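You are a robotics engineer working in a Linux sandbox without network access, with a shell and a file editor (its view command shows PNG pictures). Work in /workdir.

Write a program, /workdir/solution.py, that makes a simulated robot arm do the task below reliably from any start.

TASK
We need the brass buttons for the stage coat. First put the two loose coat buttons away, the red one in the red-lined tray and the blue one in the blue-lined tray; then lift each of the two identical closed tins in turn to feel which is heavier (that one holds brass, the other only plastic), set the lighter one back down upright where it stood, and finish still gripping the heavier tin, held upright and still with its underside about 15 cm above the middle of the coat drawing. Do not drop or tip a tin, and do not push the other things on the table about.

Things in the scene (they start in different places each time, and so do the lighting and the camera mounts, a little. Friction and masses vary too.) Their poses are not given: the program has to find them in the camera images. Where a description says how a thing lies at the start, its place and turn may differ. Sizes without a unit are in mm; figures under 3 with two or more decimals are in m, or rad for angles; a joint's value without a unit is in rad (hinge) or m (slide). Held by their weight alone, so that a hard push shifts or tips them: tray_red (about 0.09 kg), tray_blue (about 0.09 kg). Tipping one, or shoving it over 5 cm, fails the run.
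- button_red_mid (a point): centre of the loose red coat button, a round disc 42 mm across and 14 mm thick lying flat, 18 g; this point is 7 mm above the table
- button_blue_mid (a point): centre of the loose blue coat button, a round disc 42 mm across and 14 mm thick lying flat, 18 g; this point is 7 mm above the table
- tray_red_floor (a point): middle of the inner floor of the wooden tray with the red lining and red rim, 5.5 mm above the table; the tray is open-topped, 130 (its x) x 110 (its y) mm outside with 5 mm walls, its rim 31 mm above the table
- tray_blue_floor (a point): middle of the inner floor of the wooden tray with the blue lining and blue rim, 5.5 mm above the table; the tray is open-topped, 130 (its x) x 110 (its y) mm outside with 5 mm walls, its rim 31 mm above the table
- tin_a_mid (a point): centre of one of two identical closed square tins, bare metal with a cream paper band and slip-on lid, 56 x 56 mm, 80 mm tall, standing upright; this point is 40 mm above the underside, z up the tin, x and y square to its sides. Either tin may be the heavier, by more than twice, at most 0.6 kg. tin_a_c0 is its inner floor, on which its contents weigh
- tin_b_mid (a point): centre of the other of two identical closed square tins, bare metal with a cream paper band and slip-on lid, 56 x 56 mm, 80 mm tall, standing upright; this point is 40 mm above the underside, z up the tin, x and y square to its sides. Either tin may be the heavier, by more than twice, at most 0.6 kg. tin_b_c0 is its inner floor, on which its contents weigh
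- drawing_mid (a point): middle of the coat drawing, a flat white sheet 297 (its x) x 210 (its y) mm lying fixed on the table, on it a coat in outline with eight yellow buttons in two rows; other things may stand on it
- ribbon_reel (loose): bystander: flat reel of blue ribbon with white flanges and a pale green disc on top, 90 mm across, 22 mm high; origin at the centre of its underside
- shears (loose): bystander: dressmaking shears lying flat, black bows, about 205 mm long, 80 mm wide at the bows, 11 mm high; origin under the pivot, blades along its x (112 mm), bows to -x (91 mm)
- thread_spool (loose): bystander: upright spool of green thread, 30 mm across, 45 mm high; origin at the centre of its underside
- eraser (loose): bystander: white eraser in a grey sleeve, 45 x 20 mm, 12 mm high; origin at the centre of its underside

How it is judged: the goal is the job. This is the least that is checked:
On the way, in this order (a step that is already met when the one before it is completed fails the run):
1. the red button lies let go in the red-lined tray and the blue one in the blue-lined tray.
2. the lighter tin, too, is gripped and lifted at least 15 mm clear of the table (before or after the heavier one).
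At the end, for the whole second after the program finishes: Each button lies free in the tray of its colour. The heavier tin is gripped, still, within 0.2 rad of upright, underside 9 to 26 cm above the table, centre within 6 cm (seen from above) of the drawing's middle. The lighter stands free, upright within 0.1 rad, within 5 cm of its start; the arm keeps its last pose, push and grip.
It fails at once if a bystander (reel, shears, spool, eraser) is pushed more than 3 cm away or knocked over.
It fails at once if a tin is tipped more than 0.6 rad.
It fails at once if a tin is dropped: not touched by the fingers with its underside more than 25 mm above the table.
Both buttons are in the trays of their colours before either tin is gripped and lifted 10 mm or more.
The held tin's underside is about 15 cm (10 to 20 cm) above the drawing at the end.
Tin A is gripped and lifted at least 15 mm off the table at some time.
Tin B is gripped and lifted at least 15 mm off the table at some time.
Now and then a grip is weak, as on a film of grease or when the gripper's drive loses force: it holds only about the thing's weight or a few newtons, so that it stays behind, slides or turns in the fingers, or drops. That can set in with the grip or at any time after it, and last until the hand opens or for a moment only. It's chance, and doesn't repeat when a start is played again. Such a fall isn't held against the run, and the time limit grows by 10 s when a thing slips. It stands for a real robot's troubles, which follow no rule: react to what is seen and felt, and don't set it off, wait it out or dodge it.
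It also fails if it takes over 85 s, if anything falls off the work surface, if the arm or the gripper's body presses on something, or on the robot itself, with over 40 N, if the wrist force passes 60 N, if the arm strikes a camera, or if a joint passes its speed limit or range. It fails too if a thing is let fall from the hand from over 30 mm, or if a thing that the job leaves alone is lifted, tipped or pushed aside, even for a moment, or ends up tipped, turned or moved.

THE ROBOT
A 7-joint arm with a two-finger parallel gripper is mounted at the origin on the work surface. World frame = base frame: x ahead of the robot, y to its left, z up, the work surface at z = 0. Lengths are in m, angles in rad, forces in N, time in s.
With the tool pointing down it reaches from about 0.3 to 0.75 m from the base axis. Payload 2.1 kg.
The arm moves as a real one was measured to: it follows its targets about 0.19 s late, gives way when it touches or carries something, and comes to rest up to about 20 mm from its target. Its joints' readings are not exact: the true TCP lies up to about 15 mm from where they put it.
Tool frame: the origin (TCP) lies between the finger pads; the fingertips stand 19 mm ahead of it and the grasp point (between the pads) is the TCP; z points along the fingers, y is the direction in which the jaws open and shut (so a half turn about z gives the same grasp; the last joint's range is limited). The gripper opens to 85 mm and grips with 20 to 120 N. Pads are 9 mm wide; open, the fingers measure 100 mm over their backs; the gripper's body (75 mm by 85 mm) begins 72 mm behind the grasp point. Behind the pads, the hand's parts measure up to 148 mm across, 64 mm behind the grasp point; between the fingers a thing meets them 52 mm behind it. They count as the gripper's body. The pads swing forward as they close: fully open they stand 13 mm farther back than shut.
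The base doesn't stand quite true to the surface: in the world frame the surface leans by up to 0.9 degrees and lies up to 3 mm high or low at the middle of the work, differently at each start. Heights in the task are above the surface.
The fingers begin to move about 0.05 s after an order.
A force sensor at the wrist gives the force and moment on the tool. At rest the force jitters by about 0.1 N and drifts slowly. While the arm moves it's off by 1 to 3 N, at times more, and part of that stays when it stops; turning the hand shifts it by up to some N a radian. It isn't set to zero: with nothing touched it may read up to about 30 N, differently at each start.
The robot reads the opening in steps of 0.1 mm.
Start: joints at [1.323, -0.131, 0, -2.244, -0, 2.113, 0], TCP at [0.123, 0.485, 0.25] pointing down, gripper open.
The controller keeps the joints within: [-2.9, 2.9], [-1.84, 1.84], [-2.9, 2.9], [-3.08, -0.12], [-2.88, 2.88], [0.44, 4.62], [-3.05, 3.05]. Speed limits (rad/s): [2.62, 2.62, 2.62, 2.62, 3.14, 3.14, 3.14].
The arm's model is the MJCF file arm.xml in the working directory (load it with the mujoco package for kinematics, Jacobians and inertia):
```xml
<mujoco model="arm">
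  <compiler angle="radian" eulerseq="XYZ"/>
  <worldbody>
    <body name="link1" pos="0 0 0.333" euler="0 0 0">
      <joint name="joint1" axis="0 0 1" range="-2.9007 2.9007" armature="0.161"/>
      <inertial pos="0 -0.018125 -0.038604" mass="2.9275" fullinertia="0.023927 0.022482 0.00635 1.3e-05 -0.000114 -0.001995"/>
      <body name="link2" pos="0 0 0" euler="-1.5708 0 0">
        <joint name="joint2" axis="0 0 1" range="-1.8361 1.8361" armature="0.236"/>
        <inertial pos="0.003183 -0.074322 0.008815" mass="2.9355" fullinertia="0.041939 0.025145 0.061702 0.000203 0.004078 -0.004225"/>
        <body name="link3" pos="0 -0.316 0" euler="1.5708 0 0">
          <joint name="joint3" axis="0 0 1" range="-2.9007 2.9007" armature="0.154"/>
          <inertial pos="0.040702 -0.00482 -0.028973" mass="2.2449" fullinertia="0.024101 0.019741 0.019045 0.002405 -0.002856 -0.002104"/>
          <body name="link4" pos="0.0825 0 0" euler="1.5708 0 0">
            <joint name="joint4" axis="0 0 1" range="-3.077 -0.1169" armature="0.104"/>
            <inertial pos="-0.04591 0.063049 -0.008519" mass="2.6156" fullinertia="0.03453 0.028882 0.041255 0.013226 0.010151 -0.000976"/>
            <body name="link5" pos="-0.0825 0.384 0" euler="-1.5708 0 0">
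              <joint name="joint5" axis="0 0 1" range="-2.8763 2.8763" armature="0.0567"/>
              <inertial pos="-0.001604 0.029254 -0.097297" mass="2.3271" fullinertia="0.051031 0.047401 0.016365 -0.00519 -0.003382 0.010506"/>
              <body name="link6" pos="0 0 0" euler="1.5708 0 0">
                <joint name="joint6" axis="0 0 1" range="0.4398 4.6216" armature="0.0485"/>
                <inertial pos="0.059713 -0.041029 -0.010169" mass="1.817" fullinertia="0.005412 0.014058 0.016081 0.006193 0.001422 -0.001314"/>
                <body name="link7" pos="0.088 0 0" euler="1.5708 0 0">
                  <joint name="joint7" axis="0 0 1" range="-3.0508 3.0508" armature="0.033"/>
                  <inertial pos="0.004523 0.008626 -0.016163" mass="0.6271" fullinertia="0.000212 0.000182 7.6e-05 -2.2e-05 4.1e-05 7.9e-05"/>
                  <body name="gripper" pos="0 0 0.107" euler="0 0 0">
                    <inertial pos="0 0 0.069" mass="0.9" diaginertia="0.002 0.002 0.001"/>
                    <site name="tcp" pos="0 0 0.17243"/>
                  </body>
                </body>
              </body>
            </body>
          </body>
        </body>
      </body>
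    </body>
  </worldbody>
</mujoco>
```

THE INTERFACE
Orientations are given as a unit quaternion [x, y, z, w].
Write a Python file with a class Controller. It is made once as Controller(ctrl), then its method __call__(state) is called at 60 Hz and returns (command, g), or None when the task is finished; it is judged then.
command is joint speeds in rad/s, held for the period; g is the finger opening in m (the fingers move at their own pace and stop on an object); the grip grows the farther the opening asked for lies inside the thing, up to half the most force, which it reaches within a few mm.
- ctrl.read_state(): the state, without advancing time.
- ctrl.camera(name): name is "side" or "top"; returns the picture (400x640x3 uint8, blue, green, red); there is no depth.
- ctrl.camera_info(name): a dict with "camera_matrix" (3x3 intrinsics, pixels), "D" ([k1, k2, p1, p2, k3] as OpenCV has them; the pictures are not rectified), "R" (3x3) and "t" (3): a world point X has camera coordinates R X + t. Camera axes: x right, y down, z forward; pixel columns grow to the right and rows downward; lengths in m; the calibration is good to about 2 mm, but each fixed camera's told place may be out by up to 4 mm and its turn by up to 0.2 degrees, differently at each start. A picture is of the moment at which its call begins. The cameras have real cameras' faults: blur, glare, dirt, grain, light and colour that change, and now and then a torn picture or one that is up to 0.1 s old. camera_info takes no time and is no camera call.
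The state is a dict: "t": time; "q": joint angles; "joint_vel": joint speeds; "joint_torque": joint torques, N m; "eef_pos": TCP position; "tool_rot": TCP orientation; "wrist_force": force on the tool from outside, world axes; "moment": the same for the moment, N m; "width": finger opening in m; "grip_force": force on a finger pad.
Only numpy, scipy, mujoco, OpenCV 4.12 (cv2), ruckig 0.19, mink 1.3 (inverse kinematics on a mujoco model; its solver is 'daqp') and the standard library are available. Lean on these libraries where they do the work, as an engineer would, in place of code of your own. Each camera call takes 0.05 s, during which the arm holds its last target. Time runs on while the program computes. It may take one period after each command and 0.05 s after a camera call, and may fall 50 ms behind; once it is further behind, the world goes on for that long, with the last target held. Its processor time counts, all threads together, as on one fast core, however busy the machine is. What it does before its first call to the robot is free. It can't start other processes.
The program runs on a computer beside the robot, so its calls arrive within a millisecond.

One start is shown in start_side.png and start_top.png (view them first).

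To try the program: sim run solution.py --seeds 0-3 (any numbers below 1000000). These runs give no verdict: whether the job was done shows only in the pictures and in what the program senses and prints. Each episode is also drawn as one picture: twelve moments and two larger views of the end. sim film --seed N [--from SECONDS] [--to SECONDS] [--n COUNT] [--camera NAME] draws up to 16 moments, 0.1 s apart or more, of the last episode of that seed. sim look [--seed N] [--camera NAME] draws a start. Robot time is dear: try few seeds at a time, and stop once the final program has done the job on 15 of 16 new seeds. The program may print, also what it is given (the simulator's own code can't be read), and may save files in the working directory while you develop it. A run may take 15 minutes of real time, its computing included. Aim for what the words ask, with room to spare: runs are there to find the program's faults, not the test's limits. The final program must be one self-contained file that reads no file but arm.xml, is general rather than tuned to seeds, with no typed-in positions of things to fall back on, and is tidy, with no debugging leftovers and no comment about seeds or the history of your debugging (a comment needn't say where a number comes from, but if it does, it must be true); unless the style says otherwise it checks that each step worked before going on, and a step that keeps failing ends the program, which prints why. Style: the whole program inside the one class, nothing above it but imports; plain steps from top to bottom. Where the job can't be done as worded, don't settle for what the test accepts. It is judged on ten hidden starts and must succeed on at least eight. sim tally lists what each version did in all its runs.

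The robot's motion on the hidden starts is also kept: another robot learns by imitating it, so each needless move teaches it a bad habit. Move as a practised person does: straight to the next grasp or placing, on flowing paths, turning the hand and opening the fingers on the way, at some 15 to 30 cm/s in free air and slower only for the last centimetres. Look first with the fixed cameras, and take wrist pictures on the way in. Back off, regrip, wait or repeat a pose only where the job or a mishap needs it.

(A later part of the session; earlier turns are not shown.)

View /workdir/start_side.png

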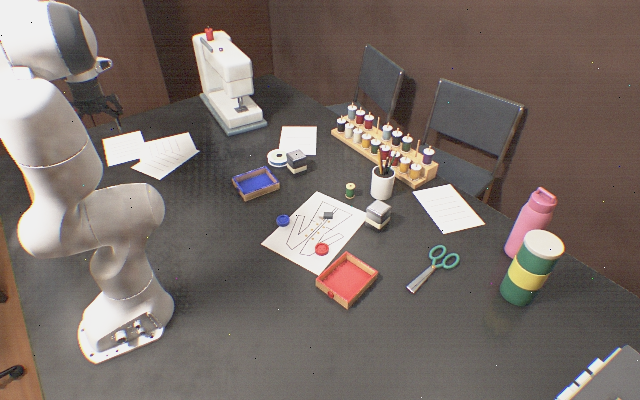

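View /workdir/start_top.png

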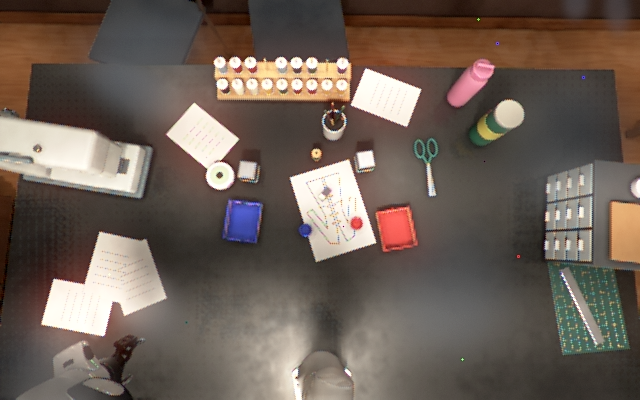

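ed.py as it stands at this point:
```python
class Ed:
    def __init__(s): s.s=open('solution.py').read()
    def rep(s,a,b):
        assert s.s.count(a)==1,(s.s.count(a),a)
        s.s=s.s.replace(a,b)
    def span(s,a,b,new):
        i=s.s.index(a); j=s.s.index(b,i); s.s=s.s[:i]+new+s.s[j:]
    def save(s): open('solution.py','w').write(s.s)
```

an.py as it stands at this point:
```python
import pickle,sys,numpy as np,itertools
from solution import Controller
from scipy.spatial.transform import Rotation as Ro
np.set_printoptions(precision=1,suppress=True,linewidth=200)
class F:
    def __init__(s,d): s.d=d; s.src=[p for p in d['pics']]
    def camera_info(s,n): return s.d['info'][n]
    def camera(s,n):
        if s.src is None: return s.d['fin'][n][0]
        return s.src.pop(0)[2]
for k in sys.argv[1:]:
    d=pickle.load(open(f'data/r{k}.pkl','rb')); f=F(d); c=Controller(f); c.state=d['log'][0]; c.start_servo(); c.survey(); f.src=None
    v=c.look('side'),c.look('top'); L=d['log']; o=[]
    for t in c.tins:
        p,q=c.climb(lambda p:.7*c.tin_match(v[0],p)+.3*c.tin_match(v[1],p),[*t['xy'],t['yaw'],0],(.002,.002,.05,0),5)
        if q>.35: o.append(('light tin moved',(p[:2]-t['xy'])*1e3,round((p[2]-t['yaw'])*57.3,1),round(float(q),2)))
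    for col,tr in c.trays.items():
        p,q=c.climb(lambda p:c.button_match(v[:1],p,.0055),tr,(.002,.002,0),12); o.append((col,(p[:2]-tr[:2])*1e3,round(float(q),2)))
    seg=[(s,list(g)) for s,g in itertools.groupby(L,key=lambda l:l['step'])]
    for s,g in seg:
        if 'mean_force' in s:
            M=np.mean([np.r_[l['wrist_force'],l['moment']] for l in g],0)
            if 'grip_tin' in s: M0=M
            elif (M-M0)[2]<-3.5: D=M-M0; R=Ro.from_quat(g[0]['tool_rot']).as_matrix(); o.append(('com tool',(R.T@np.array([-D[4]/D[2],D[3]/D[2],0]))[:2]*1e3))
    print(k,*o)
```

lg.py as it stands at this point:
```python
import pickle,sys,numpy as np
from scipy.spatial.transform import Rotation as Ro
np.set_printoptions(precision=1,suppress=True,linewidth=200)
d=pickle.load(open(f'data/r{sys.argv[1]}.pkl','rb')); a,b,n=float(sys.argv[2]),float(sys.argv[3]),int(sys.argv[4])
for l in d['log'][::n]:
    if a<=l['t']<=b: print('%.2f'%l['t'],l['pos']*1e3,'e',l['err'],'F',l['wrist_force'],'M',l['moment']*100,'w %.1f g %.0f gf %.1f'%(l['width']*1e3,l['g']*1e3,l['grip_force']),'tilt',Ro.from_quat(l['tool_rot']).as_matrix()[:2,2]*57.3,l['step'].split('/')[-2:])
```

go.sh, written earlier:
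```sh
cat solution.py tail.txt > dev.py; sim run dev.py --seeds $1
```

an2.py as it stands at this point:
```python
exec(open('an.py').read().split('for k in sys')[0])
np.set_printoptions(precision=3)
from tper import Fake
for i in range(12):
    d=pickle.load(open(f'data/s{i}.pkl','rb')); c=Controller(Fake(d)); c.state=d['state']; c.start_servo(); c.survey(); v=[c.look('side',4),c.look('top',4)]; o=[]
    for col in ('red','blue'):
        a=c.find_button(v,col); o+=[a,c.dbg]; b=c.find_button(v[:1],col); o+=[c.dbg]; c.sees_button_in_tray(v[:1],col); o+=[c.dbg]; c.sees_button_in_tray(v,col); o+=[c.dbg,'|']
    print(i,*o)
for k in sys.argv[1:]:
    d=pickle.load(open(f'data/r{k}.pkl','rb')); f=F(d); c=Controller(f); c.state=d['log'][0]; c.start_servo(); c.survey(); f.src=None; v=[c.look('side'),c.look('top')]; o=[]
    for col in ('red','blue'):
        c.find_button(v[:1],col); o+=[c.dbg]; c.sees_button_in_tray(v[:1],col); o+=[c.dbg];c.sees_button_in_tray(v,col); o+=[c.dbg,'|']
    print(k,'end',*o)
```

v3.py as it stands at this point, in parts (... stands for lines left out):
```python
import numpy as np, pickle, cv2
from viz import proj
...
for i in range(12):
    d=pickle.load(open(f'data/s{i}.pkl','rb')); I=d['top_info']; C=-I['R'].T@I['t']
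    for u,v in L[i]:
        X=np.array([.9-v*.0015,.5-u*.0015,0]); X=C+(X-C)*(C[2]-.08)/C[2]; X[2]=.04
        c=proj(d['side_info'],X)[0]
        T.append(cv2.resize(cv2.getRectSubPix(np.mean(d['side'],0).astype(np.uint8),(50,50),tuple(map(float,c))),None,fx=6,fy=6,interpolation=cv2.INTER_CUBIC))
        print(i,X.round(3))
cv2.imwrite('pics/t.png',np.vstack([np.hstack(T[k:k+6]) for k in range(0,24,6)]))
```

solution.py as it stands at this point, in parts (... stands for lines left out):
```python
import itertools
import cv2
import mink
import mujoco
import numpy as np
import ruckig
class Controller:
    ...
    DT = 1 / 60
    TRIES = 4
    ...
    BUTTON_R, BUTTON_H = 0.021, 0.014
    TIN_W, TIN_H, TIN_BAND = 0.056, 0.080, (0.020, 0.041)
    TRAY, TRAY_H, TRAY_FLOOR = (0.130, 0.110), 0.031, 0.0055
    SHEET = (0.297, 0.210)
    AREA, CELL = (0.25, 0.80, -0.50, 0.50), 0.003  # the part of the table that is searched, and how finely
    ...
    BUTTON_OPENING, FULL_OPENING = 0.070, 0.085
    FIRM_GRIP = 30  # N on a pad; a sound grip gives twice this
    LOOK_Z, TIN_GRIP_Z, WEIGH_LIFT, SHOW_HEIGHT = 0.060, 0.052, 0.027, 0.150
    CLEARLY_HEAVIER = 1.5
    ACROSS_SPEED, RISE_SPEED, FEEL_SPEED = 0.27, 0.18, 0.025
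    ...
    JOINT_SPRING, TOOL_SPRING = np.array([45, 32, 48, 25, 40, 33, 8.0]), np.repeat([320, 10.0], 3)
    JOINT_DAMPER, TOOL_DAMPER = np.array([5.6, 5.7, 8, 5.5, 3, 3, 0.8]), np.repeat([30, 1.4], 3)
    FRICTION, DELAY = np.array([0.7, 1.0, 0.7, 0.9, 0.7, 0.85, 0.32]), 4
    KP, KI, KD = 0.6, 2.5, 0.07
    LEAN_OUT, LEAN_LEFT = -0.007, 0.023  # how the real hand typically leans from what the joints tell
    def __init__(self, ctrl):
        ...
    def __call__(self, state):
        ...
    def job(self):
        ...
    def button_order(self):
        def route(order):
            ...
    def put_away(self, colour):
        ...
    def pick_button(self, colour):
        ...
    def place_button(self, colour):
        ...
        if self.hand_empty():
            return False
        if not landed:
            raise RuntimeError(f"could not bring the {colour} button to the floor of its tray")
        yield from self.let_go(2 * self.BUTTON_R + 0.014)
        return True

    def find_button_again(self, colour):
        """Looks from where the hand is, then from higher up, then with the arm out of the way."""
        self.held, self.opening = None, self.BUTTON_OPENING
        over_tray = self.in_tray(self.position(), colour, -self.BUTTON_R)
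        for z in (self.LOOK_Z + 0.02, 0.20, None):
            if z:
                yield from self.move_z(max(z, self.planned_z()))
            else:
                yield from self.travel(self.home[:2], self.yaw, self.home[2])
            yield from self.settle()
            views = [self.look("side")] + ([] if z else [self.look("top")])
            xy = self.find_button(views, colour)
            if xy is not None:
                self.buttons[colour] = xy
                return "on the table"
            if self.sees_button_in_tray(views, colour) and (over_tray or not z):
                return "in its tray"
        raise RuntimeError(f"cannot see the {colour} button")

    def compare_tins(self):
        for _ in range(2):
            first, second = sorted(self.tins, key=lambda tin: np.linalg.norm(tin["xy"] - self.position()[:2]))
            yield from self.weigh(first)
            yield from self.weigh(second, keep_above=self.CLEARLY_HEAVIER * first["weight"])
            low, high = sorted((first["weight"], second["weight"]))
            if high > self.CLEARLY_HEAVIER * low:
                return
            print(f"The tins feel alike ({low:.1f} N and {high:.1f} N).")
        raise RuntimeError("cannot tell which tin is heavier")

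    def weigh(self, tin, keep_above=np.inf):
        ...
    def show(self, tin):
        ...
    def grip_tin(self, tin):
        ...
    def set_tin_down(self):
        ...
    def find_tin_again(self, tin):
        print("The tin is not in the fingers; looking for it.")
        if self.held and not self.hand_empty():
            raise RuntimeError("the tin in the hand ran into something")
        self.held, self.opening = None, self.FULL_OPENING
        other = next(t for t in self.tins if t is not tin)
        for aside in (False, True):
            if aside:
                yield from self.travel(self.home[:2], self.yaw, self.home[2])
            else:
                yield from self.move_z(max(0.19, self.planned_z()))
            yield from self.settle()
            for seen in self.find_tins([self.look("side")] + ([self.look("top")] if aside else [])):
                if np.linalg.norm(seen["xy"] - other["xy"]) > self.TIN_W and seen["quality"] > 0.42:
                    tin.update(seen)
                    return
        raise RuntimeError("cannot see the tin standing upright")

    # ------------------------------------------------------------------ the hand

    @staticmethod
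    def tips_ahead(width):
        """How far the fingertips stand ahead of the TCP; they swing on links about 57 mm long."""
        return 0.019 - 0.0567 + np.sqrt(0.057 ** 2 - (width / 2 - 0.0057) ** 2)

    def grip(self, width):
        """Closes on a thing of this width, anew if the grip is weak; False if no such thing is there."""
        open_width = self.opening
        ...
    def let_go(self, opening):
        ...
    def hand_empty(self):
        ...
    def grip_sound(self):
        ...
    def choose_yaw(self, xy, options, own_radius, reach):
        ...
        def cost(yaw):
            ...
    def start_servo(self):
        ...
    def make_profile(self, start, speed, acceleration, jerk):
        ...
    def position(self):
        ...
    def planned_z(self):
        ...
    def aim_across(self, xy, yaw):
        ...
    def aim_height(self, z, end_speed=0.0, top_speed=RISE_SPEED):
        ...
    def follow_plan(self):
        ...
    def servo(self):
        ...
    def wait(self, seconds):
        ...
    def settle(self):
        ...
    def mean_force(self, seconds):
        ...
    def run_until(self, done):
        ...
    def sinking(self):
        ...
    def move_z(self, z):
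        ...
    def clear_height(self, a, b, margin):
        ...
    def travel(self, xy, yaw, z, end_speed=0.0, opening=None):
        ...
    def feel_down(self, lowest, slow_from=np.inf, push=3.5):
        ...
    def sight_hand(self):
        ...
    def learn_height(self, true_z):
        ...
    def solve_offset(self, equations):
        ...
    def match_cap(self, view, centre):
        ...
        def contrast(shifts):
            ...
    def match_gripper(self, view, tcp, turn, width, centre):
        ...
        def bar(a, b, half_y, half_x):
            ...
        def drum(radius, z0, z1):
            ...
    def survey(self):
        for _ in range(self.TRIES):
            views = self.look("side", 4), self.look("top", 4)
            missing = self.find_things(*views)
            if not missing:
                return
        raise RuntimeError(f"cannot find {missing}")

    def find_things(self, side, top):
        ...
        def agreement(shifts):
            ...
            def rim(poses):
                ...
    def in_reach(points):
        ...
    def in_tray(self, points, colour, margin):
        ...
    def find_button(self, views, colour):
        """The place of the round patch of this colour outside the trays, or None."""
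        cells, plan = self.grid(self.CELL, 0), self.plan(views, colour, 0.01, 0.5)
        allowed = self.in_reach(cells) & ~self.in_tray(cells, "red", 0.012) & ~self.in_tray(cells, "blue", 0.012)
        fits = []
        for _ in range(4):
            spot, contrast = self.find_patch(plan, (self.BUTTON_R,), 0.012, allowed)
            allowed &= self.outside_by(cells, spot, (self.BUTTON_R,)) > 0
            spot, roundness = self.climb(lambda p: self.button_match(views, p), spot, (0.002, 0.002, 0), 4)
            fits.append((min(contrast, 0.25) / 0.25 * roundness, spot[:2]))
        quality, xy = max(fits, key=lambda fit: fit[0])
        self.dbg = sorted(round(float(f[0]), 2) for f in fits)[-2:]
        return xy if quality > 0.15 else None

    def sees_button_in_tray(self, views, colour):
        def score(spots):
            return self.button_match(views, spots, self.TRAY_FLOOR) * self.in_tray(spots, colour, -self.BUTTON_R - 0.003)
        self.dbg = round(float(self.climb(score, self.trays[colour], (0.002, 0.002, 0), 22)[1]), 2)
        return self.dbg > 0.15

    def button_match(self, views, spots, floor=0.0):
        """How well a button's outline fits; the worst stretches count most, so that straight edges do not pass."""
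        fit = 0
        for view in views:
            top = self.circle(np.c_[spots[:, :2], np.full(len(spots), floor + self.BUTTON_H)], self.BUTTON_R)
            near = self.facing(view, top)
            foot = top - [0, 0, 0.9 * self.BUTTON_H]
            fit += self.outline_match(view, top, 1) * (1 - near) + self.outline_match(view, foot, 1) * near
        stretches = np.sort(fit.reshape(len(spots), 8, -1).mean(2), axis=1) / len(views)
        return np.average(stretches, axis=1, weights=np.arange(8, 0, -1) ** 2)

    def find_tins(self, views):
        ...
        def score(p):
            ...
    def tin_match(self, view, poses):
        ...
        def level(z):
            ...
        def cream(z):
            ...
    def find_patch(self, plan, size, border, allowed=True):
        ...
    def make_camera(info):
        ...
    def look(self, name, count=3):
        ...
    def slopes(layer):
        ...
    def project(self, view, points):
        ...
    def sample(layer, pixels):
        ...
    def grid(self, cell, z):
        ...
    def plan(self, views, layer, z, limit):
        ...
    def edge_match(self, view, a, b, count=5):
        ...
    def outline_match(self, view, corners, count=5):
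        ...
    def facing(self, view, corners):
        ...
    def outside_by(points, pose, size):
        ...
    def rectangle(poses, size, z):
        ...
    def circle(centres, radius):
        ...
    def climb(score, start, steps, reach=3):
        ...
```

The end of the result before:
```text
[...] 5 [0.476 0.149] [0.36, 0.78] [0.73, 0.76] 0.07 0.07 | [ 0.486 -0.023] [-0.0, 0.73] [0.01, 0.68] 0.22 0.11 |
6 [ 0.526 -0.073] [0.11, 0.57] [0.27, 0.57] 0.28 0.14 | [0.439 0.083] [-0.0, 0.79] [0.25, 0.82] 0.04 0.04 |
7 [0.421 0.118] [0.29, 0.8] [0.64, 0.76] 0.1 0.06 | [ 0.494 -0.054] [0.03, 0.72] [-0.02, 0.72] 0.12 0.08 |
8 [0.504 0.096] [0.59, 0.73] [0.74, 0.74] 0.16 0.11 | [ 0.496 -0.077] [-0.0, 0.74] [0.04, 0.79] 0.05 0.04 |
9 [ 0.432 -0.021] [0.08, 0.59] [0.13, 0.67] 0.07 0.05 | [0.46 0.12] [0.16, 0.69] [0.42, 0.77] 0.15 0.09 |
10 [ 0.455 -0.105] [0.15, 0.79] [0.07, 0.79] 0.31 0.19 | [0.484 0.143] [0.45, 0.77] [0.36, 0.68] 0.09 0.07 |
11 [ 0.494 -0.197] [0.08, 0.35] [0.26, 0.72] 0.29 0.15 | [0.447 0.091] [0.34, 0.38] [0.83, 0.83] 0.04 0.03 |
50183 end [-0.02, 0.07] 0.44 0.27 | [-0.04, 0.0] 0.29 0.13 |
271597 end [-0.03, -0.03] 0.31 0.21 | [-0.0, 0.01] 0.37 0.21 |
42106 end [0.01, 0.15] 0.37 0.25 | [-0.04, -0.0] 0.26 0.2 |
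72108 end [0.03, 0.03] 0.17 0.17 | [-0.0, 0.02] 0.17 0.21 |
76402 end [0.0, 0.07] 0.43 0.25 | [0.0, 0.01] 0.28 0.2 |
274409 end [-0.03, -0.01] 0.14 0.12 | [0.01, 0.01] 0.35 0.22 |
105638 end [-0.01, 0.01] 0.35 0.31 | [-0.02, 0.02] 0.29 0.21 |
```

```bash
cd /workdir; python - <<'E'
from ed import Ed
e=Ed()
e.rep('''        self.dbg = sorted(round(float(f[0]), 2) for f in fits)[-2:]
        return xy if quality > 0.15 else None''','''        return xy if quality > 0.2 else None''')
e.span("    def sees_button_in_tray(","    def button_match(",'''    def sees_button_in_tray(self, view, colour):
        """True if the side view shows a round outline in the tray that was not there at the start."""
        def score(spots):
            now, before = (self.button_match([v], spots, self.TRAY_FLOOR) for v in (view, self.first_side_view))
            return (now - before.clip(0)) * self.in_tray(spots, colour, -self.BUTTON_R)
        self.dbg = round(float(self.climb(score, self.trays[colour], (0.002, 0.002, 0), 22)[1]), 2)
        return self.dbg > 0.12

''')
e.rep('''            views = self.look("side", 4), self.look("top", 4)
            missing = self.find_things(*views)
''','''            self.first_side_view = self.look("side", 4)
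            missing = self.find_things(self.first_side_view, self.look("top", 4))
''')
e.rep("if self.sees_button_in_tray(views, colour) and (over_tray or not z):","if (over_tray or not z) and self.sees_button_in_tray(views[0], colour):")
e.save()
E
cat > an2.py <<'E'
exec(open('an.py').read().split('for k in sys')[0])
for k in sys.argv[1:]:
    d=pickle.load(open(f'data/r{k}.pkl','rb')); f=F(d); c=Controller(f); c.state=d['log'][0]; c.start_servo(); c.survey(); v0=c.look('side'); f.src=None; v=c.look('side'); o=[]
    for w in (v0,v):
      for col in ('red','blue'):
        c.sees_button_in_tray(w,col); o+=[c.dbg]
    print(k,'empty',o[:2],'full',o[2:])
E
python an2.py 50183 271597 42106 72108 76402 274409 105638
```

```text
50183 empty [0.08, 0.19] full [0.44, 0.29]
271597 empty [0.08, 0.02] full [0.28, 0.37]
42106 empty [0.02, 0.03] full [0.37, 0.19]
72108 empty [0.09, 0.06] full [0.09, 0.17]
76402 empty [0.06, 0.17] full [0.43, 0.15]
274409 empty [0.17, 0.04] full [0.11, 0.35]
105638 empty [0.03, 0.11] full [0.3, 0.22]
```

```bash
cd /workdir; python - <<'E'
from ed import Ed
e=Ed()
e.rep('''        self.dbg = round(float(self.climb(score, self.trays[colour], (0.002, 0.002, 0), 22)[1]), 2)
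        return self.dbg > 0.12
''','''        return self.climb(score, self.trays[colour], (0.002, 0.002, 0), 22)[1] > 0.08
''')
e.span("    def find_button_again(","    def compare_tins",'''    def find_button_again(self, colour):
        self.held, self.opening = None, self.BUTTON_OPENING
        over_tray = self.in_tray(self.position(), colour, -self.BUTTON_R)
        for stance in ("low", "high", "aside"):
            views = yield from self.look_again(stance)
            xy = self.find_button(views, colour)
            if xy is not None:
                self.buttons[colour] = xy
                return "on the table"
            if (stance == "aside" or stance == "high" and over_tray) and self.sees_button_in_tray(views[0], colour):
                return "in its tray"
        raise RuntimeError(f"cannot see the {colour} button")

''')
e.span("        for aside in (False, True):","                if np.linalg.norm(seen",'''        for stance in ("high", "aside"):
            for seen in self.find_tins((yield from self.look_again(stance))):
''')
e.rep('''        raise RuntimeError("cannot see the tin standing upright")

''','''        raise RuntimeError("cannot see the tin standing upright")

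    def look_again(self, stance):
        """New views, with the hand raised a little ("low") or more ("high"), or with the arm out of the way ("aside")."""
        if stance == "aside":
            yield from self.travel(self.home[:2], self.yaw, self.home[2])
        else:
            yield from self.move_z(max(self.planned_z(), 0.075 if stance == "low" else 0.19))
        yield from self.settle()
        return [self.look(name) for name in (("side", "top") if stance == "aside" else ("side",))]

''')
e.save()
E
sh go.sh 8-13 | grep -v drawn | tee out.txt; python an.py $(grep -o 'key [0-9]*' out.txt | cut -d' ' -f2)
```

```text
seed 8: ran (33.42 s, 0.46 s of it while the program computed)
  peaks (forces smoothed over 0.04 s; joint_speed as a share of its limit): {'wrist_N': 10.35, 'joint_speed': 0.3}
  printed:
    0.00 survey 0.79 tins [(array([ 621.5, -203.5]), 13, 0.76), (array([612. , 135.1]), 54, 0.73)] key 391816
    3.86 hand [-0.1 -3.1 -3.4] (array([0.8, 1.4]), 0.2) ('cap', array([-5.3,  0. ,  0. ]), 0.95)
    5.24 feel True 0.48s z 12.2 w 70.0 gf 8
    5.24 touch offset [ 0.3 -2.3 -4.5] err [-0.  -0.4  0.5]
    5.92 close True w 37.1 gf 59 yaw 1.05 err [0.5 0.2 4.1] [ 2.7  0.8 -0.6] dF [ 3.9  0.4 -6.1]
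    9.19 feel True 0.70s z 24.6 w 37.1 gf 59
    12.86 feel True 0.53s z 11.5 w 70.0 gf 4
    12.86 touch offset [ 0.3 -2.3 -4.7] err [-1.4  0.6  0.5]
    13.56 close True w 35.6 gf 58 yaw 0.17 err [-1.3  0.6  3.9] [ 1.9  0.  -0.4] dF [ 2.8 -0.9 -6.3]
    16.43 feel True 0.67s z 25.1 w 35.6 gf 58
    19.27 close True w 54.7 gf 70 yaw 0.24 err [-0.6 -0.4  0.3] [ 0.3 -0.1  1.2] dF [-4.3  2.4 17.1]
    20.98 feel True 0.75s z 53.7 w 54.7 gf 66
    24.56 close True w 54.7 gf 65 yaw 0.94 err [-0.2 -0.9  0.1] [ 0.9 -0.1  1.9] dF [-0.6  0.3 -2.2]
    26.29 feel True 0.77s z 53.0 w 54.7 gf 66
    29.88 close True w 54.7 gf 69 yaw 0.24 err [-0.2  0.4  0.3] [ 0.1 -0.2  0.9] dF [-4.   3.1 17.9]
    Done: holding the tin of 4.7 N; the other weighs 1.9 N.
    31.96 end [499.5 -33.5 200.5] sheet [504.3 -32.7] F 5.1
seed 9: ran (26.82 s, 0.32 s of it while the program computed)
  peaks (forces smoothed over 0.04 s; joint_speed as a share of its limit): {'wrist_N': 13.38, 'joint_speed': 0.31}
  printed:
    0.00 survey 0.72 tins [(array([673.7, 120.8]), 79, 0.66), (array([657.5, -69.4]), 29, 0.58)] key 26249
    3.33 hand [-8.1  7.1 -2.7] (array([-3.6,  0.6]), 0.42) ('cap', array([-6.7,  7.2,  0. ]), 0.83)
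    4.73 feel True 0.50s z 12.4 w 70.0 gf 5
    4.73 touch offset [-7.6  8.  -3.9] err [-0.7 -1.2  0.9]
    5.42 close True w 38.1 gf 60 yaw 0.52 err [-0.3 -0.5  4.4] [ 2.   0.2 -0.6] dF [ 3.7  1.5 -6.1]
    8.17 feel True 0.85s z 23.2 w 38.1 gf 61
    11.25 feel True 0.50s z 11.8 w 70.0 gf 14
    11.25 touch offset [-7.6  8.  -4.6] err [-0.4  0.7  0.1]
    11.92 close True w 38.6 gf 60 yaw 0.00 err [-0.3  0.6  3.7] [ 2.3  0.4 -0.4] dF [ 5.9 -2.4 -9.3]
    14.67 feel True 0.65s z 25.7 w 38.6 gf 61
    17.57 close True w 54.7 gf 66 yaw 0.51 err [-0.5 -0.5  0.3] [ 0.6 -0.4  2. ] dF [-0.4 -0.5 -2. ]
    19.30 feel True 0.77s z 53.3 w 54.7 gf 66
    22.35 close True w 54.5 gf 67 yaw 1.39 err [-0.3 -1.   0.3] [ 1.2 -0.2  2.1] dF [-0.2  0.1 -2.6]
    Done: holding the tin of 5.2 N; the other weighs 2.2 N.
    25.42 end [503.9 -81.6 200.5] sheet [508.  -83.7] F 5.2
seed 10: ran (28.17 s, 0.38 s of it while the program computed)
  peaks (forces smoothed over 0.04 s; joint_speed as a share of its limit): {'wrist_N': 12.81, 'joint_speed': 0.46}
  printed:
    0.00 survey 0.73 tins [(array([624. ,  95.5]), 2, 0.75), (array([ 690.3, -143.5]), 77, 0.71)] key 368667
    3.33 hand [-4.7  8.6 -1.5] (array([-2.8, -0.4]), 0.4) ('cap', array([-4.2,  9.5,  0. ]), 0.95)
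    4.58 feel True 0.35s z 16.9 w 70.0 gf 8
    4.58 touch offset [-2.3 13.1 -7.2] err [-0.9 -1.3  1.4]
    5.27 close True w 37.8 gf 60 yaw 0.52 err [-0.2 -0.2  5. ] [ 2.5  1.1 -1.1] dF [ 2.3 -1.2 -4.2]
    9.03 feel True 0.78s z 21.8 w 37.8 gf 61
    11.85 feel True 0.58s z 10.0 w 70.0 gf 8
    11.85 touch offset [-2.3 13.1 -6. ] err [-0.6 -0.6  0.3]
    12.52 close True w 38.3 gf 60 yaw 0.00 err [-0.7 -0.5  3.9] [ 2.1 -0.5 -0.5] dF [ 6.7 -1.  -9.3]
    15.83 feel True 0.58s z 27.1 w 38.3 gf 61
    18.87 close True w 54.8 gf 65 yaw 0.04 err [-0.6  0.1  0.1] [0.5 0.3 1.6] dF [-0.6  0.2 -2.2]
    20.60 feel True 0.77s z 52.9 w 54.8 gf 65
    23.85 close True w 54.5 gf 68 yaw -0.22 err [0.1 0.9 0.3] [0.7 0.5 1.3] dF [0.  1.3 6.3]
    Done: holding the tin of 5.5 N; the other weighs 2.1 N.
    26.72 end [510.5 -63.  200.5] sheet [515.8 -63.2] F 5.5
seed 11: ran (32.7 s, 0.38 s of it while the program computed)
  peaks (forces smoothed over 0.04 s; joint_speed as a share of its limit): {'wrist_N': 13.48, 'joint_speed': 0.29}
  printed:
    0.00 survey 0.72 tins [(array([617.5, 151.5]), -3, 0.58), (array([ 626.8, -175.3]), 33, 0.4)] key 69196
    3.39 hand [-1.9  3.1  1.1] (array([-1. , -0.6]), 0.17) ('cap', array([-5.5,  5.3,  0. ]), 0.43)
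    4.79 feel True 0.48s z 12.6 w 70.0 gf 14
    4.79 touch offset [-1.3  4.2 -0.3] err [-0.6 -0.7  0.5]
    5.47 close True w 37.5 gf 60 yaw 0.52 err [-0.3  0.1  4.2] [ 2.1  0.8 -0.5] dF [ 3.3 -0.1 -5.3]
    8.78 feel True 0.60s z 26.8 w 37.5 gf 60
    10.99 feel True 0.43s z 13.8 w 70.0 gf 9
    10.99 touch offset [-1.3  4.2 -2.9] err [-1.2 -0.4  0.4]
    11.68 close True w 37.8 gf 60 yaw 0.70 err [-1.1 -0.4  4. ] [ 1.8 -1.2 -0.5] dF [ 7.2 -2.4 -8.3]
    15.49 feel True 0.87s z 20.6 w 37.8 gf 61
    18.54 close True w 54.5 gf 67 yaw -0.05 err [-0.5 -0.2  0.1] [0.5 0.4 1.2] dF [-0.5  0.4  3.2]
    20.24 feel True 0.75s z 53.4 w 54.5 gf 66
    23.77 close True w 54.7 gf 65 yaw -1.00 err [-0.1  0.9  0.2] [0.6 0.2 1.4] dF [-0.4  0.3 -2.3]
    25.48 feel True 0.75s z 53.0 w 54.7 gf 65
    29.01 close True w 54.7 gf 68 yaw -0.05 err [-0.1 -1.1  0.1] [0.2 0.1 0.8] dF [-1.9  0.2  9.3]
    Done: holding the tin of 4.7 N; the other weighs 2.3 N.
    31.24 end [523.  -68.  201.1] sheet [526.  -69.8] F 4.8
seed 12: ran (31.04 s, 0.42 s of it while the program computed)
  peaks (forces smoothed over 0.04 s; joint_speed as a share of its limit): {'wrist_N': 12.67, 'joint_speed': 0.43}
  printed:
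    0.00 survey 0.78 tins [(array([621.1, 177.1]), 18, 0.7), (array([658.3, -54.5]), 75, 0.69)] key 199655
    3.79 hand [-9.1 10.3 -3.1] (array([-4.6,  0.4]), 0.4) ('cap', array([-8.3, 10.8,  0. ]), 0.95)
    5.64 feel True 0.42s z 13.9 w 70.0 gf 11
    5.64 touch offset [-7.6 12.2 -5.8] err [-1.5 -0.4  0.5]
    6.33 close True w 37.7 gf 60 yaw 0.87 err [-0.7  0.4  4.2] [ 2.3  1.4 -0.8] dF [ 2.6 -1.  -4.5]
    9.36 feel True 0.63s z 25.5 w 37.7 gf 61
    11.72 feel True 0.52s z 11.9 w 70.0 gf 5
    11.72 touch offset [-7.6 12.2 -6.5] err [-0.6 -0.4  0.5]
    12.39 close True w 38.4 gf 60 yaw 0.35 err [-0.6 -0.3  4.1] [ 2.2 -0.7 -0.6] dF [ 6.6 -1.9 -8.6]
    16.51 feel True 0.85s z 20.5 w 38.4 gf 61
    19.56 close True w 54.7 gf 65 yaw 0.31 err [-0.6  0.5  0.2] [0.8 0.4 2.2] dF [-1.  -0.2 -1.7]
    19.73 WEAK [621.5 177.3  53.1]
    20.73 feel True 0.98s z 55.1 w 54.4 gf 70
    The tin slipped; gripping it afresh.
    21.84 close True w 54.5 gf 66 yaw 0.31 err [ 0.3 -0.2  0.6] [ 0.7 -0.2  1.9] dF [ 0.6 -0.3 -0.7]
    23.57 feel True 0.77s z 53.5 w 54.5 gf 66
    26.76 close True w 54.7 gf 66 yaw -0.27 err [-0.3  0.7  0.3] [0.4 0.4 1.2] dF [-0.1  0.4 -1.6]
    Done: holding the tin of 5.6 N; the other weighs 1.9 N.
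    29.59 end [498.3  56.  200.7] sheet [503.2  57.5] F 5.7
seed 13: ran (30.32 s, 0.38 s of it while the program computed)
  peaks (forces smoothed over 0.04 s; joint_speed as a share of its limit): {'wrist_N': 13.45, 'joint_speed': 0.47}
  printed:
    0.00 survey 0.71 tins [(array([598.3, 170.8]), 24, 0.63), (array([ 697.5, -102. ]), 76, 0.62)] key 14719
    3.44 hand [-8.1  5.9 -1.7] (array([-3.4,  0.6]), 0.48) ('cap', array([-8.3,  6.5,  0. ]), 0.89)
    4.76 feel True 0.42s z 14.7 w 70.0 gf 9
    4.76 touch offset [-6.6  8.7 -5.2] err [-1.  -1.2  1. ]
    5.42 close True w 38.3 gf 60 yaw 0.35 err [-0.6 -0.1  4.6] [ 2.1  1.  -0.8] dF [ 1.8 -1.3 -3.5]
    8.69 feel True 0.75s z 23.1 w 38.3 gf 61
    11.18 feel True 0.55s z 10.5 w 70.0 gf 10
    11.18 touch offset [-6.6  8.7 -4.5] err [-1.6 -0.  -0. ]
    11.84 close True w 38.6 gf 60 yaw -0.17 err [-1.3 -0.   3.6] [ 1.7 -0.6 -0.2] dF [ 2.9 -0.1 -5.8]
    11.99 WEAK [ 494.7 -135.4   19.5]
    15.79 feel True 1.17s z 24.8 w 41.2 gf 14
    18.66 close True w 54.8 gf 64 yaw 0.42 err [-0.7  0.1  0.1] [0.6 0.3 1.7] dF [-0.4 -0.3 -1.9]
    20.39 feel True 0.77s z 52.8 w 54.8 gf 65
    23.76 close True w 54.7 gf 67 yaw -0.24 err [0.  0.6 0.3] [0.6 0.1 1.2] dF [ 0.2 -0.1 -2.1]
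    23.93 WEAK [ 698.1 -102.    53.2]
    24.88 feel True 0.93s z 56.0 w 54.4 gf 70
    The tin slipped; gripping it afresh.
    26.02 close True w 54.5 gf 68 yaw -0.24 err [ 0.8 -0.2  2.4] [ 0.9 -0.1  2.9] dF [-0.5  1.2  4.8]
    Done: holding the tin of 5.3 N; the other weighs 2.1 N.
    28.86 end [525.1 -87.4 200.5] sheet [530.2 -88.5] F 5.1
6 run
391816 ('red', array([-4.6, -5.7]), 0.15) ('blue', array([2.3, 5.5]), 0.56) ('com tool', array([ 7.5, -8. ])) ('com tool', array([ 4.4, -7.1]))
26249 ('light tin moved', array([0. , 0.3]), np.float64(1.1), 0.56) ('red', array([-1.1,  0.9]), 0.58) ('blue', array([-2.8, -6.8]), 0.23) ('com tool', array([ 8.9, -6. ])) ('com tool', array([14.6, -4.4]))
368667 ('red', array([ 0., -4.]), 0.22) ('blue', array([-0.5,  0.3]), 0.42) ('com tool', array([ 0.5, -5.1])) ('com tool', array([-0.9, -4. ]))
69196 ('light tin moved', array([-2.5, -1.2]), np.float64(2.3), 0.4) ('red', array([ 26.2, -19.5]), 0.25) ('blue', array([1.2, 5.7]), 0.43) ('com tool', array([-1.5, -4.7])) ('com tool', array([ 1.9, -9.4]))
199655 ('light tin moved', array([ 3.2, -3.1]), np.float64(-0.9), 0.41) ('red', array([0.3, 3.2]), 0.39) ('blue', array([ -5.7, -13.2]), 0.16) ('com tool', array([-8.8, -7.2])) ('com tool', array([-11.8,  -3.9]))
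14719 ('light tin moved', array([ 2.3, -2.9]), np.float64(0.5), 0.64) ('red', array([-0.7, -0.9]), 0.38) ('blue', array([-3.2, -4.3]), 0.22) ('com tool', array([-4.1, -4.2])) ('com tool', array([-3.3, -5.8]))
```

```bash
cd /workdir; python lg.py 199655 19.5 21.2 3 | cut -c1-170; python lg.py 14719 11.8 16 12 | cut -c1-170
cat > v5.py <<'E'
exec(open('an.py').read().split('for k in sys')[0])
import cv2
T=[]
for k in sys.argv[1:]:
    d=pickle.load(open(f'data/r{k}.pkl','rb')); f=F(d); c=Controller(f); c.state=d['log'][0]; c.start_servo(); c.survey()
    t=d['pics'][8][0]; st=[l for l in d['log'] if l['t']>t][0]; st=[l for l in d['log'] if l['t']<=t][-1]; f.read_state=lambda:st
    mg=c.match_gripper; fc=cv2.fillConvexPoly; S={}
    def M(view,tcp,turn,w,centre):
        rs=cv2.resize; got=[]
        cv2.resize=lambda a,*x,**k:(got.append(a),rs(a,*x,**k))[1]
        r=mg(view,tcp,turn,w,centre); cv2.resize=rs; S.update(view=view,dr=got[0],fit=got[1],c=np.round(c.project(view,centre)),r=r); return r
    c.match_gripper=M; c.sight_hand(); print(k,S['r'],S['view']['noise'],c.offset*1e3,st['joint_vel'].round(3)*100)
    im=cv2.cvtColor(cv2.resize(cv2.getRectSubPix((255*(S['view']['grey']/255)**.6).astype(np.uint8),(96,96),tuple(map(float,S['c']+S['r'][0]-.5))),None,fx=4,fy=4,interpolation=cv2.INTER_CUBIC),8); raw=im.copy()
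    cv2.drawContours(im,cv2.findContours((S['dr']<128).astype(np.uint8),1,1)[0],-1,(0,255,0),1)
    T.append(np.vstack([raw,im,cv2.cvtColor(cv2.resize((S['fit']*500).clip(0,255).astype(np.uint8),(384,384),interpolation=0),8)]))
cv2.imwrite('pics/t.png',np.hstack(T))
E
python v5.py 391816 69196 368667 199655 26249
```

View /workdir/pics/t.png

```text
19.52 [621.9 177.6  54.3] e [0.8 0.5 2.3] F [ 1.5  5.8 -2.1] M [-41.3  11.6  -4.7] w 54.7 g 42 gf 64.8 tilt [0.2 0. ] ['grip_tin', 'grip']
19.57 [621.8 177.4  53.9] e [0.7 0.3 1.9] F [ 2.   5.7 -2.4] M [-32.2  -6.7  -3.8] w 54.7 g 40 gf 64.8 tilt [0.2 0. ] ['move_z', 'run_until']
19.62 [621.4 177.3  53. ] e [0.3 0.2 1. ] F [ 0.3  6.7 10.3] M [-33.6  49.7  -9.7] w 54.8 g 40 gf 66.8 tilt [0.1 0. ] ['move_z', 'run_until']
19.68 [621.5 177.3  53.1] e [0.4 0.2 0.9] F [1.5 7.  0.3] M [-15.8  10.5  -4.7] w 54.7 g 40 gf 65.9 tilt [0.1 0. ] ['move_z', 'run_until']
19.73 [621.5 177.3  53.1] e [0.4 0.2 0.1] F [ 1.9  5.9 -3.2] M [-32.7   7.   -3.9] w 55.5 g 40 gf 22.1 tilt [0.1 0. ] ['move_z', 'run_until']
19.77 [621.7 177.3  53.4] e [ 0.5  0.2 -1.7] F [ 1.5  5.8 -2.7] M [-34.3  13.   -5.8] w 55.9 g 40 gf 6.5 tilt [0.1 0. ] ['set_tin_down', 'feel_down']
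19.82 [622.1 177.5  55. ] e [ 1.   0.3 -3.4] F [ 1.8  5.9 -3.4] M [-35.9   8.5  -3.8] w 55.9 g 40 gf 5.7 tilt [0.3 0.1] ['set_tin_down', 'feel_down']
19.88 [622.4 177.5  58.4] e [ 1.2  0.4 -4.3] F [ 1.5  5.9 -4.2] M [-29.6   3.9  -3.7] w 54.4 g 40 gf 68.4 tilt [0.3 0.1] ['set_tin_down', 'feel_down']
19.93 [622.  177.4  62.7] e [ 0.9  0.3 -4.7] F [ 1.1  6.4 -3.8] M [-31.5   6.3  -3.9] w 54.4 g 40 gf 68.4 tilt [0.2 0. ] ['set_tin_down', 'feel_down']
19.98 [621.7 177.3  67.5] e [ 0.6  0.2 -4.5] F [ 2.1  6.4 -2.9] M [-32.4   9.5  -3.6] w 54.4 g 40 gf 68.4 tilt [0.1 0. ] ['set_tin_down', 'feel_down']
20.02 [621.9 177.4  72.4] e [ 0.8  0.3 -3.7] F [ 2.5  7.4 -1.9] M [-32.4   7.2  -3.4] w 54.4 g 40 gf 68.5 tilt [0.1 0. ] ['set_tin_down', 'feel_down']
20.07 [622.3 177.5  76.5] e [ 1.2  0.4 -2.5] F [ 1.9  7.1 -1.3] M [-30.7   2.8  -4.4] w 54.4 g 40 gf 68.4 tilt [0.1 0. ] ['set_tin_down', 'feel_down']
20.12 [622.3 177.5  79. ] e [ 1.1  0.3 -1.3] F [ 1.7  5.8 -1.5] M [-33.    2.9  -3.4] w 54.4 g 40 gf 68.4 tilt [0.1 0. ] ['set_tin_down', 'feel_down']
20.18 [622.  177.4  79.6] e [ 0.9  0.3 -0.4] F [ 1.9  6.1 -1.8] M [-30.9   5.4  -4.6] w 54.4 g 40 gf 68.5 tilt [ 0. -0.] ['set_tin_down', 'feel_down']
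20.23 [621.6 177.3  78.5] e [0.5 0.2 0. ] F [ 2.7  5.8 -1.7] M [-31.1   1.8  -5.4] w 54.4 g 40 gf 68.5 tilt [-0.1 -0. ] ['set_tin_down', 'feel_down']
20.27 [620.8 177.   76.2] e [-0.4 -0.1 -0.1] F [ 2.4  5.7 -1.7] M [-33.3   8.4  -2.9] w 54.4 g 40 gf 68.6 tilt [-0.3 -0.1] ['set_tin_down', 'feel_down']
20.32 [620.2 176.8  73.3] e [-1.  -0.3 -0.5] F [ 1.4  6.2 -2.9] M [-32.1  10.7  -3.6] w 54.4 g 40 gf 68.6 tilt [-0.4 -0.1] ['set_tin_down', 'feel_down']
20.38 [620.3 176.8  70.5] e [-0.8 -0.3 -0.8] F [ 1.4  6.  -3.6] M [-32.2   7.4  -3.9] w 54.4 g 40 gf 68.6 tilt [-0.4 -0.1] ['set_tin_down', 'feel_down']
20.43 [620.8 176.9  68. ] e [-0.4 -0.2 -0.7] F [ 2.2  6.  -3. ] M [-29.6   1.7  -3.5] w 54.4 g 40 gf 68.6 tilt [-0.3 -0.1] ['set_tin_down', 'feel_down']
20.48 [620.8 176.9  65.7] e [-0.3 -0.2 -0.5] F [ 2.   6.3 -2.8] M [-30.6   2.8  -4. ] w 54.4 g 40 gf 68.6 tilt [-0.3 -0.1] ['set_tin_down', 'feel_down']
20.52 [620.7 176.9  63.5] e [-0.4 -0.2 -0.2] F [ 2.2  6.7 -2.3] M [-32.9   6.6  -4.5] w 54.4 g 40 gf 68.6 tilt [-0.3 -0.1] ['set_tin_down', 'feel_down']
20.57 [620.7 176.9  61.4] e [-0.4 -0.2  0.1] F [ 2.   6.4 -2.8] M [-32.3   6.3  -3.3] w 54.4 g 40 gf 68.6 tilt [-0.3 -0.1] ['set_tin_down', 'feel_down']
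20.62 [621.1 177.   59.2] e [-0.1 -0.1  0.5] F [ 1.8  5.4 -3.1] M [-31.3   2.3  -3.9] w 54.4 g 40 gf 68.6 tilt [-0.2 -0.1] ['set_tin_down', 'feel_down']
20.68 [621.2 177.   57. ] e [ 0.1 -0.1  0.7] F [ 1.9  6.3 -2.7] M [-31.    4.3  -3.8] w 54.4 g 40 gf 68.6 tilt [-0.2 -0.1] ['set_tin_down', 'feel_down']
20.73 [621.4 177.1  55.1] e [ 0.3 -0.   1. ] F [-0.1  4.7 10.3] M [-100.9   45.7   -6.5] w 54.4 g 85 gf 70.4 tilt [-0.2 -0.1] ['set_tin_down', 'let_go']
20.77 [622.4 177.3  55.5] e [1.3 0.2 2.6] F [ 1.1  6.1 -1.6] M [-31.5  12.7  -3.1] w 54.4 g 85 gf 68.7 tilt [ 0. -0.] ['set_tin_down', 'let_go']
20.82 [622.4 177.2  55.3] e [1.3 0.1 2.7] F [ 1.6  5.8 -1.2] M [-30.8   9.4  -5.4] w 60.4 g 85 gf 0.0 tilt [0. 0.] ['set_tin_down', 'let_go']
20.88 [622.4 177.2  55.3] e [1.3 0.1 2.2] F [ 1.7  6.2 -1.1] M [-30.7   6.5  -4. ] w 67.8 g 85 gf 0.0 tilt [0.1 0. ] ['set_tin_down', 'let_go']
20.93 [622.5 177.2  55.6] e [1.4 0.1 1.6] F [ 1.5  6.5 -1.4] M [-30.7   7.4  -3.8] w 75.4 g 85 gf 0.0 tilt [0.1 0. ] ['set_tin_down', 'let_go']
20.98 [622.7 177.3  56.1] e [1.6 0.2 1.3] F [ 2.   6.1 -1. ] M [-30.5   7.4  -3.4] w 82.8 g 85 gf 0.0 tilt [0.1 0. ] ['travel', 'run_until']
21.02 [622.9 177.3  56.5] e [1.8 0.2 1.4] F [ 1.7  6.3 -0.8] M [-30.    6.2  -4.5] w 84.9 g 85 gf 0.0 tilt [0.2 0. ] ['travel', 'run_until']
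21.07 [622.8 177.3  56.3] e [1.6 0.2 1.6] F [ 1.7  6.2 -0.9] M [-30.5   5.5  -3.9] w 85.0 g 85 gf 0.0 tilt [0.1 0. ] ['travel', 'run_until']
21.12 [622.3 177.2  55.7] e [1.2 0.1 1.9] F [ 1.3  6.4 -0.6] M [-31.5   6.8  -4.7] w 85.0 g 85 gf 0.0 tilt [0.1 0. ] ['travel', 'run_until']
21.18 [621.7 177.   54.5] e [ 0.6 -0.1  1.8] F [ 1.3  6.3 -0.9] M [-30.4   7.6  -4.5] w 85.0 g 85 gf 0.0 tilt [-0. -0.] ['travel', 'run_until']
11.81 [ 494.7 -135.4   19.5] e [ 1.7 -0.6 -0.2] F [-0.1 10.6  2.7] M [  3.2   4.2 -29.9] w 38.6 g 25 gf 60.2 tilt [ 0.4 -0.1] ['pick_button', 'grip']
12.01 [ 494.7 -135.4   19.6] e [ 1.7 -0.6 -1.2] F [-0.2 10.6  2. ] M [  4.2   3.  -30.8] w 40.6 g 23 gf 19.3 tilt [ 0.4 -0.1] ['travel', 'run_until']
12.21 [ 494.4 -135.3   33. ] e [ 1.4 -0.5 -5.3] F [-0.2 11.6  2.2] M [  3.5   3.9 -31.9] w 41.0 g 23 gf 13.9 tilt [ 0.2 -0.1] ['travel', 'run_until']
12.41 [ 494.8 -130.9   66.2] e [ 2.8 -2.  -1.2] F [-0.6 10.2  4.4] M [ -5.4   2.4 -29.9] w 41.0 g 23 gf 13.9 tilt [ 0.1 -0. ] ['travel', 'run_until']
12.61 [ 489.2 -101.8   80.9] e [ 2.5 -3.2  1.1] F [-0.6 10.3  2.8] M [ -6.   -0.8 -29.6] w 41.0 g 23 gf 13.9 tilt [-0.1  0. ] ['travel', 'run_until']
12.81 [477.8 -50.7  78.5] e [-0.1 -2.7 -1.5] F [-0.1 12.7  2.6] M [  5.7   4.4 -31. ] w 41.0 g 23 gf 13.9 tilt [-0.2  0. ] ['travel', 'run_until']
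13.01 [468.2   1.3  79.7] e [-0.5 -3.9 -0.3] F [-0.1 10.1  3.3] M [  3.6   3.7 -30.2] w 41.0 g 23 gf 13.9 tilt [-0.2  0. ] ['travel', 'run_until']
13.21 [458.6  54.   80. ] e [-0.8 -4.4 -0.1] F [-0.  10.3  3.6] M [  4.8   4.1 -31.5] w 41.0 g 23 gf 13.9 tilt [-0.2 -0. ] ['travel', 'run_until']
13.41 [449.4 106.8  80.1] e [-0.8 -4.8  0.1] F [-0.9  9.6  1.1] M [  4.6   7.9 -30. ] w 41.0 g 23 gf 13.9 tilt [-0.2 -0. ] ['travel', 'run_until']
13.61 [442.5 160.5  80.4] e [ 1.4 -4.3  0.3] F [-1.2 10.3 -0.4] M [  6.    1.8 -31.6] w 41.0 g 23 gf 13.9 tilt [0. 0.] ['travel', 'run_until']
13.81 [433.4 213.8  79.4] e [ 1.6 -4.3 -0.6] F [1.  9.4 2.4] M [  6.1   3.2 -30.3] w 41.0 g 23 gf 13.9 tilt [-0. -0.] ['travel', 'run_until']
14.01 [423.8 266.8  79.9] e [ 1.2 -3.8 -0.1] F [-0.2 11.4  4. ] M [  9.7   5.  -30.3] w 41.0 g 23 gf 13.9 tilt [-0. -0.] ['travel', 'run_until']
14.21 [416.8 308.   80.3] e [ 0.7 -0.6  0.3] F [-0.4 12.6  2.1] M [ 17.5   5.6 -30.9] w 41.0 g 23 gf 13.9 tilt [0. 0.] ['travel', 'run_until']
14.41 [413.1 319.6  74.8] e [-1.  -0.7  2.2] F [-0.7 11.3  3.2] M [  5.8  11.3 -31.9] w 41.0 g 23 gf 13.9 tilt [-0.2 -0.2] ['travel', 'run_until']
14.61 [413.8 320.2  59.4] e [-0.2 -0.4  0.1] F [ 0.3 10.   1.5] M [  8.    5.3 -30.3] w 41.0 g 23 gf 13.9 tilt [-0.1 -0.1] ['travel', 'run_until']
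14.81 [413.9 320.3  54.3] e [-0.1 -0.3  1.4] F [-0.4 10.5  3.4] M [  8.1   2.6 -30.2] w 41.0 g 23 gf 13.9 tilt [-0.1 -0.1] ['place_button', 'feel_down']
15.01 [414.1 320.4  44. ] e [ 0.1 -0.2  1.1] F [ 0.  10.6  2.3] M [  8.6   3.3 -30. ] w 41.0 g 23 gf 13.9 tilt [-0. -0.] ['place_button', 'feel_down']
15.21 [414.  320.4  34.1] e [-0.  -0.2 -0.4] F [-0.6 10.2  1.9] M [  7.5   3.4 -32. ] w 41.0 g 23 gf 13.9 tilt [-0. -0.] ['place_button', 'feel_down']
15.41 [414.  320.4  33.1] e [-0.  -0.2 -0. ] F [-0.3 10.7  3.2] M [  8.1   4.9 -30.5] w 41.0 g 23 gf 13.9 tilt [-0. -0.] ['place_button', 'feel_down']
15.61 [414.  320.4  29. ] e [-0.  -0.2  0.8] F [-0.4 10.3  2.6] M [  6.9   3.1 -30.1] w 41.0 g 23 gf 13.9 tilt [0. 0.] ['place_button', 'feel_down']
15.81 [414.4 320.6  24.9] e [0.3 0.  1.6] F [-0.1 10.5  5.2] M [ 13.    3.  -30.8] w 41.2 g 56 gf 11.9 tilt [0.1 0.1] ['place_button', 'let_go']
391816 (array([0.8, 1.4]), 0.19782793521881104) 8.938328 [-0.1 -3.1 -3.4] [-0.  -0.1 -0.   0.1 -0.  -0.3 -0.1]
69196 (array([-1. , -0.6]), 0.1739935278892517) 14.259544 [-1.9  3.1  1.1] [-0.1 -0.7 -0.1 -0.1 -0.  -0.3  0.1]
368667 (array([-2.8, -0.4]), 0.39889729022979736) 9.206151 [-4.7  8.6 -1.5] [ 0.  -0.9  0.  -0.2 -0.3 -1.2  0. ]
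199655 (array([-4.6,  0.4]), 0.3965131640434265) 11.264752 [-9.1 10.3 -3.1] [-0.  -0.9 -0.  -0.2 -0.1 -0.6  0. ]
26249 (array([-3.6,  0.6]), 0.42540884017944336) 10.141227 [-8.1  7.1 -2.7] [-0.1 -0.9 -0.1 -0.1 -0.1 -0.8 -0. ]
```

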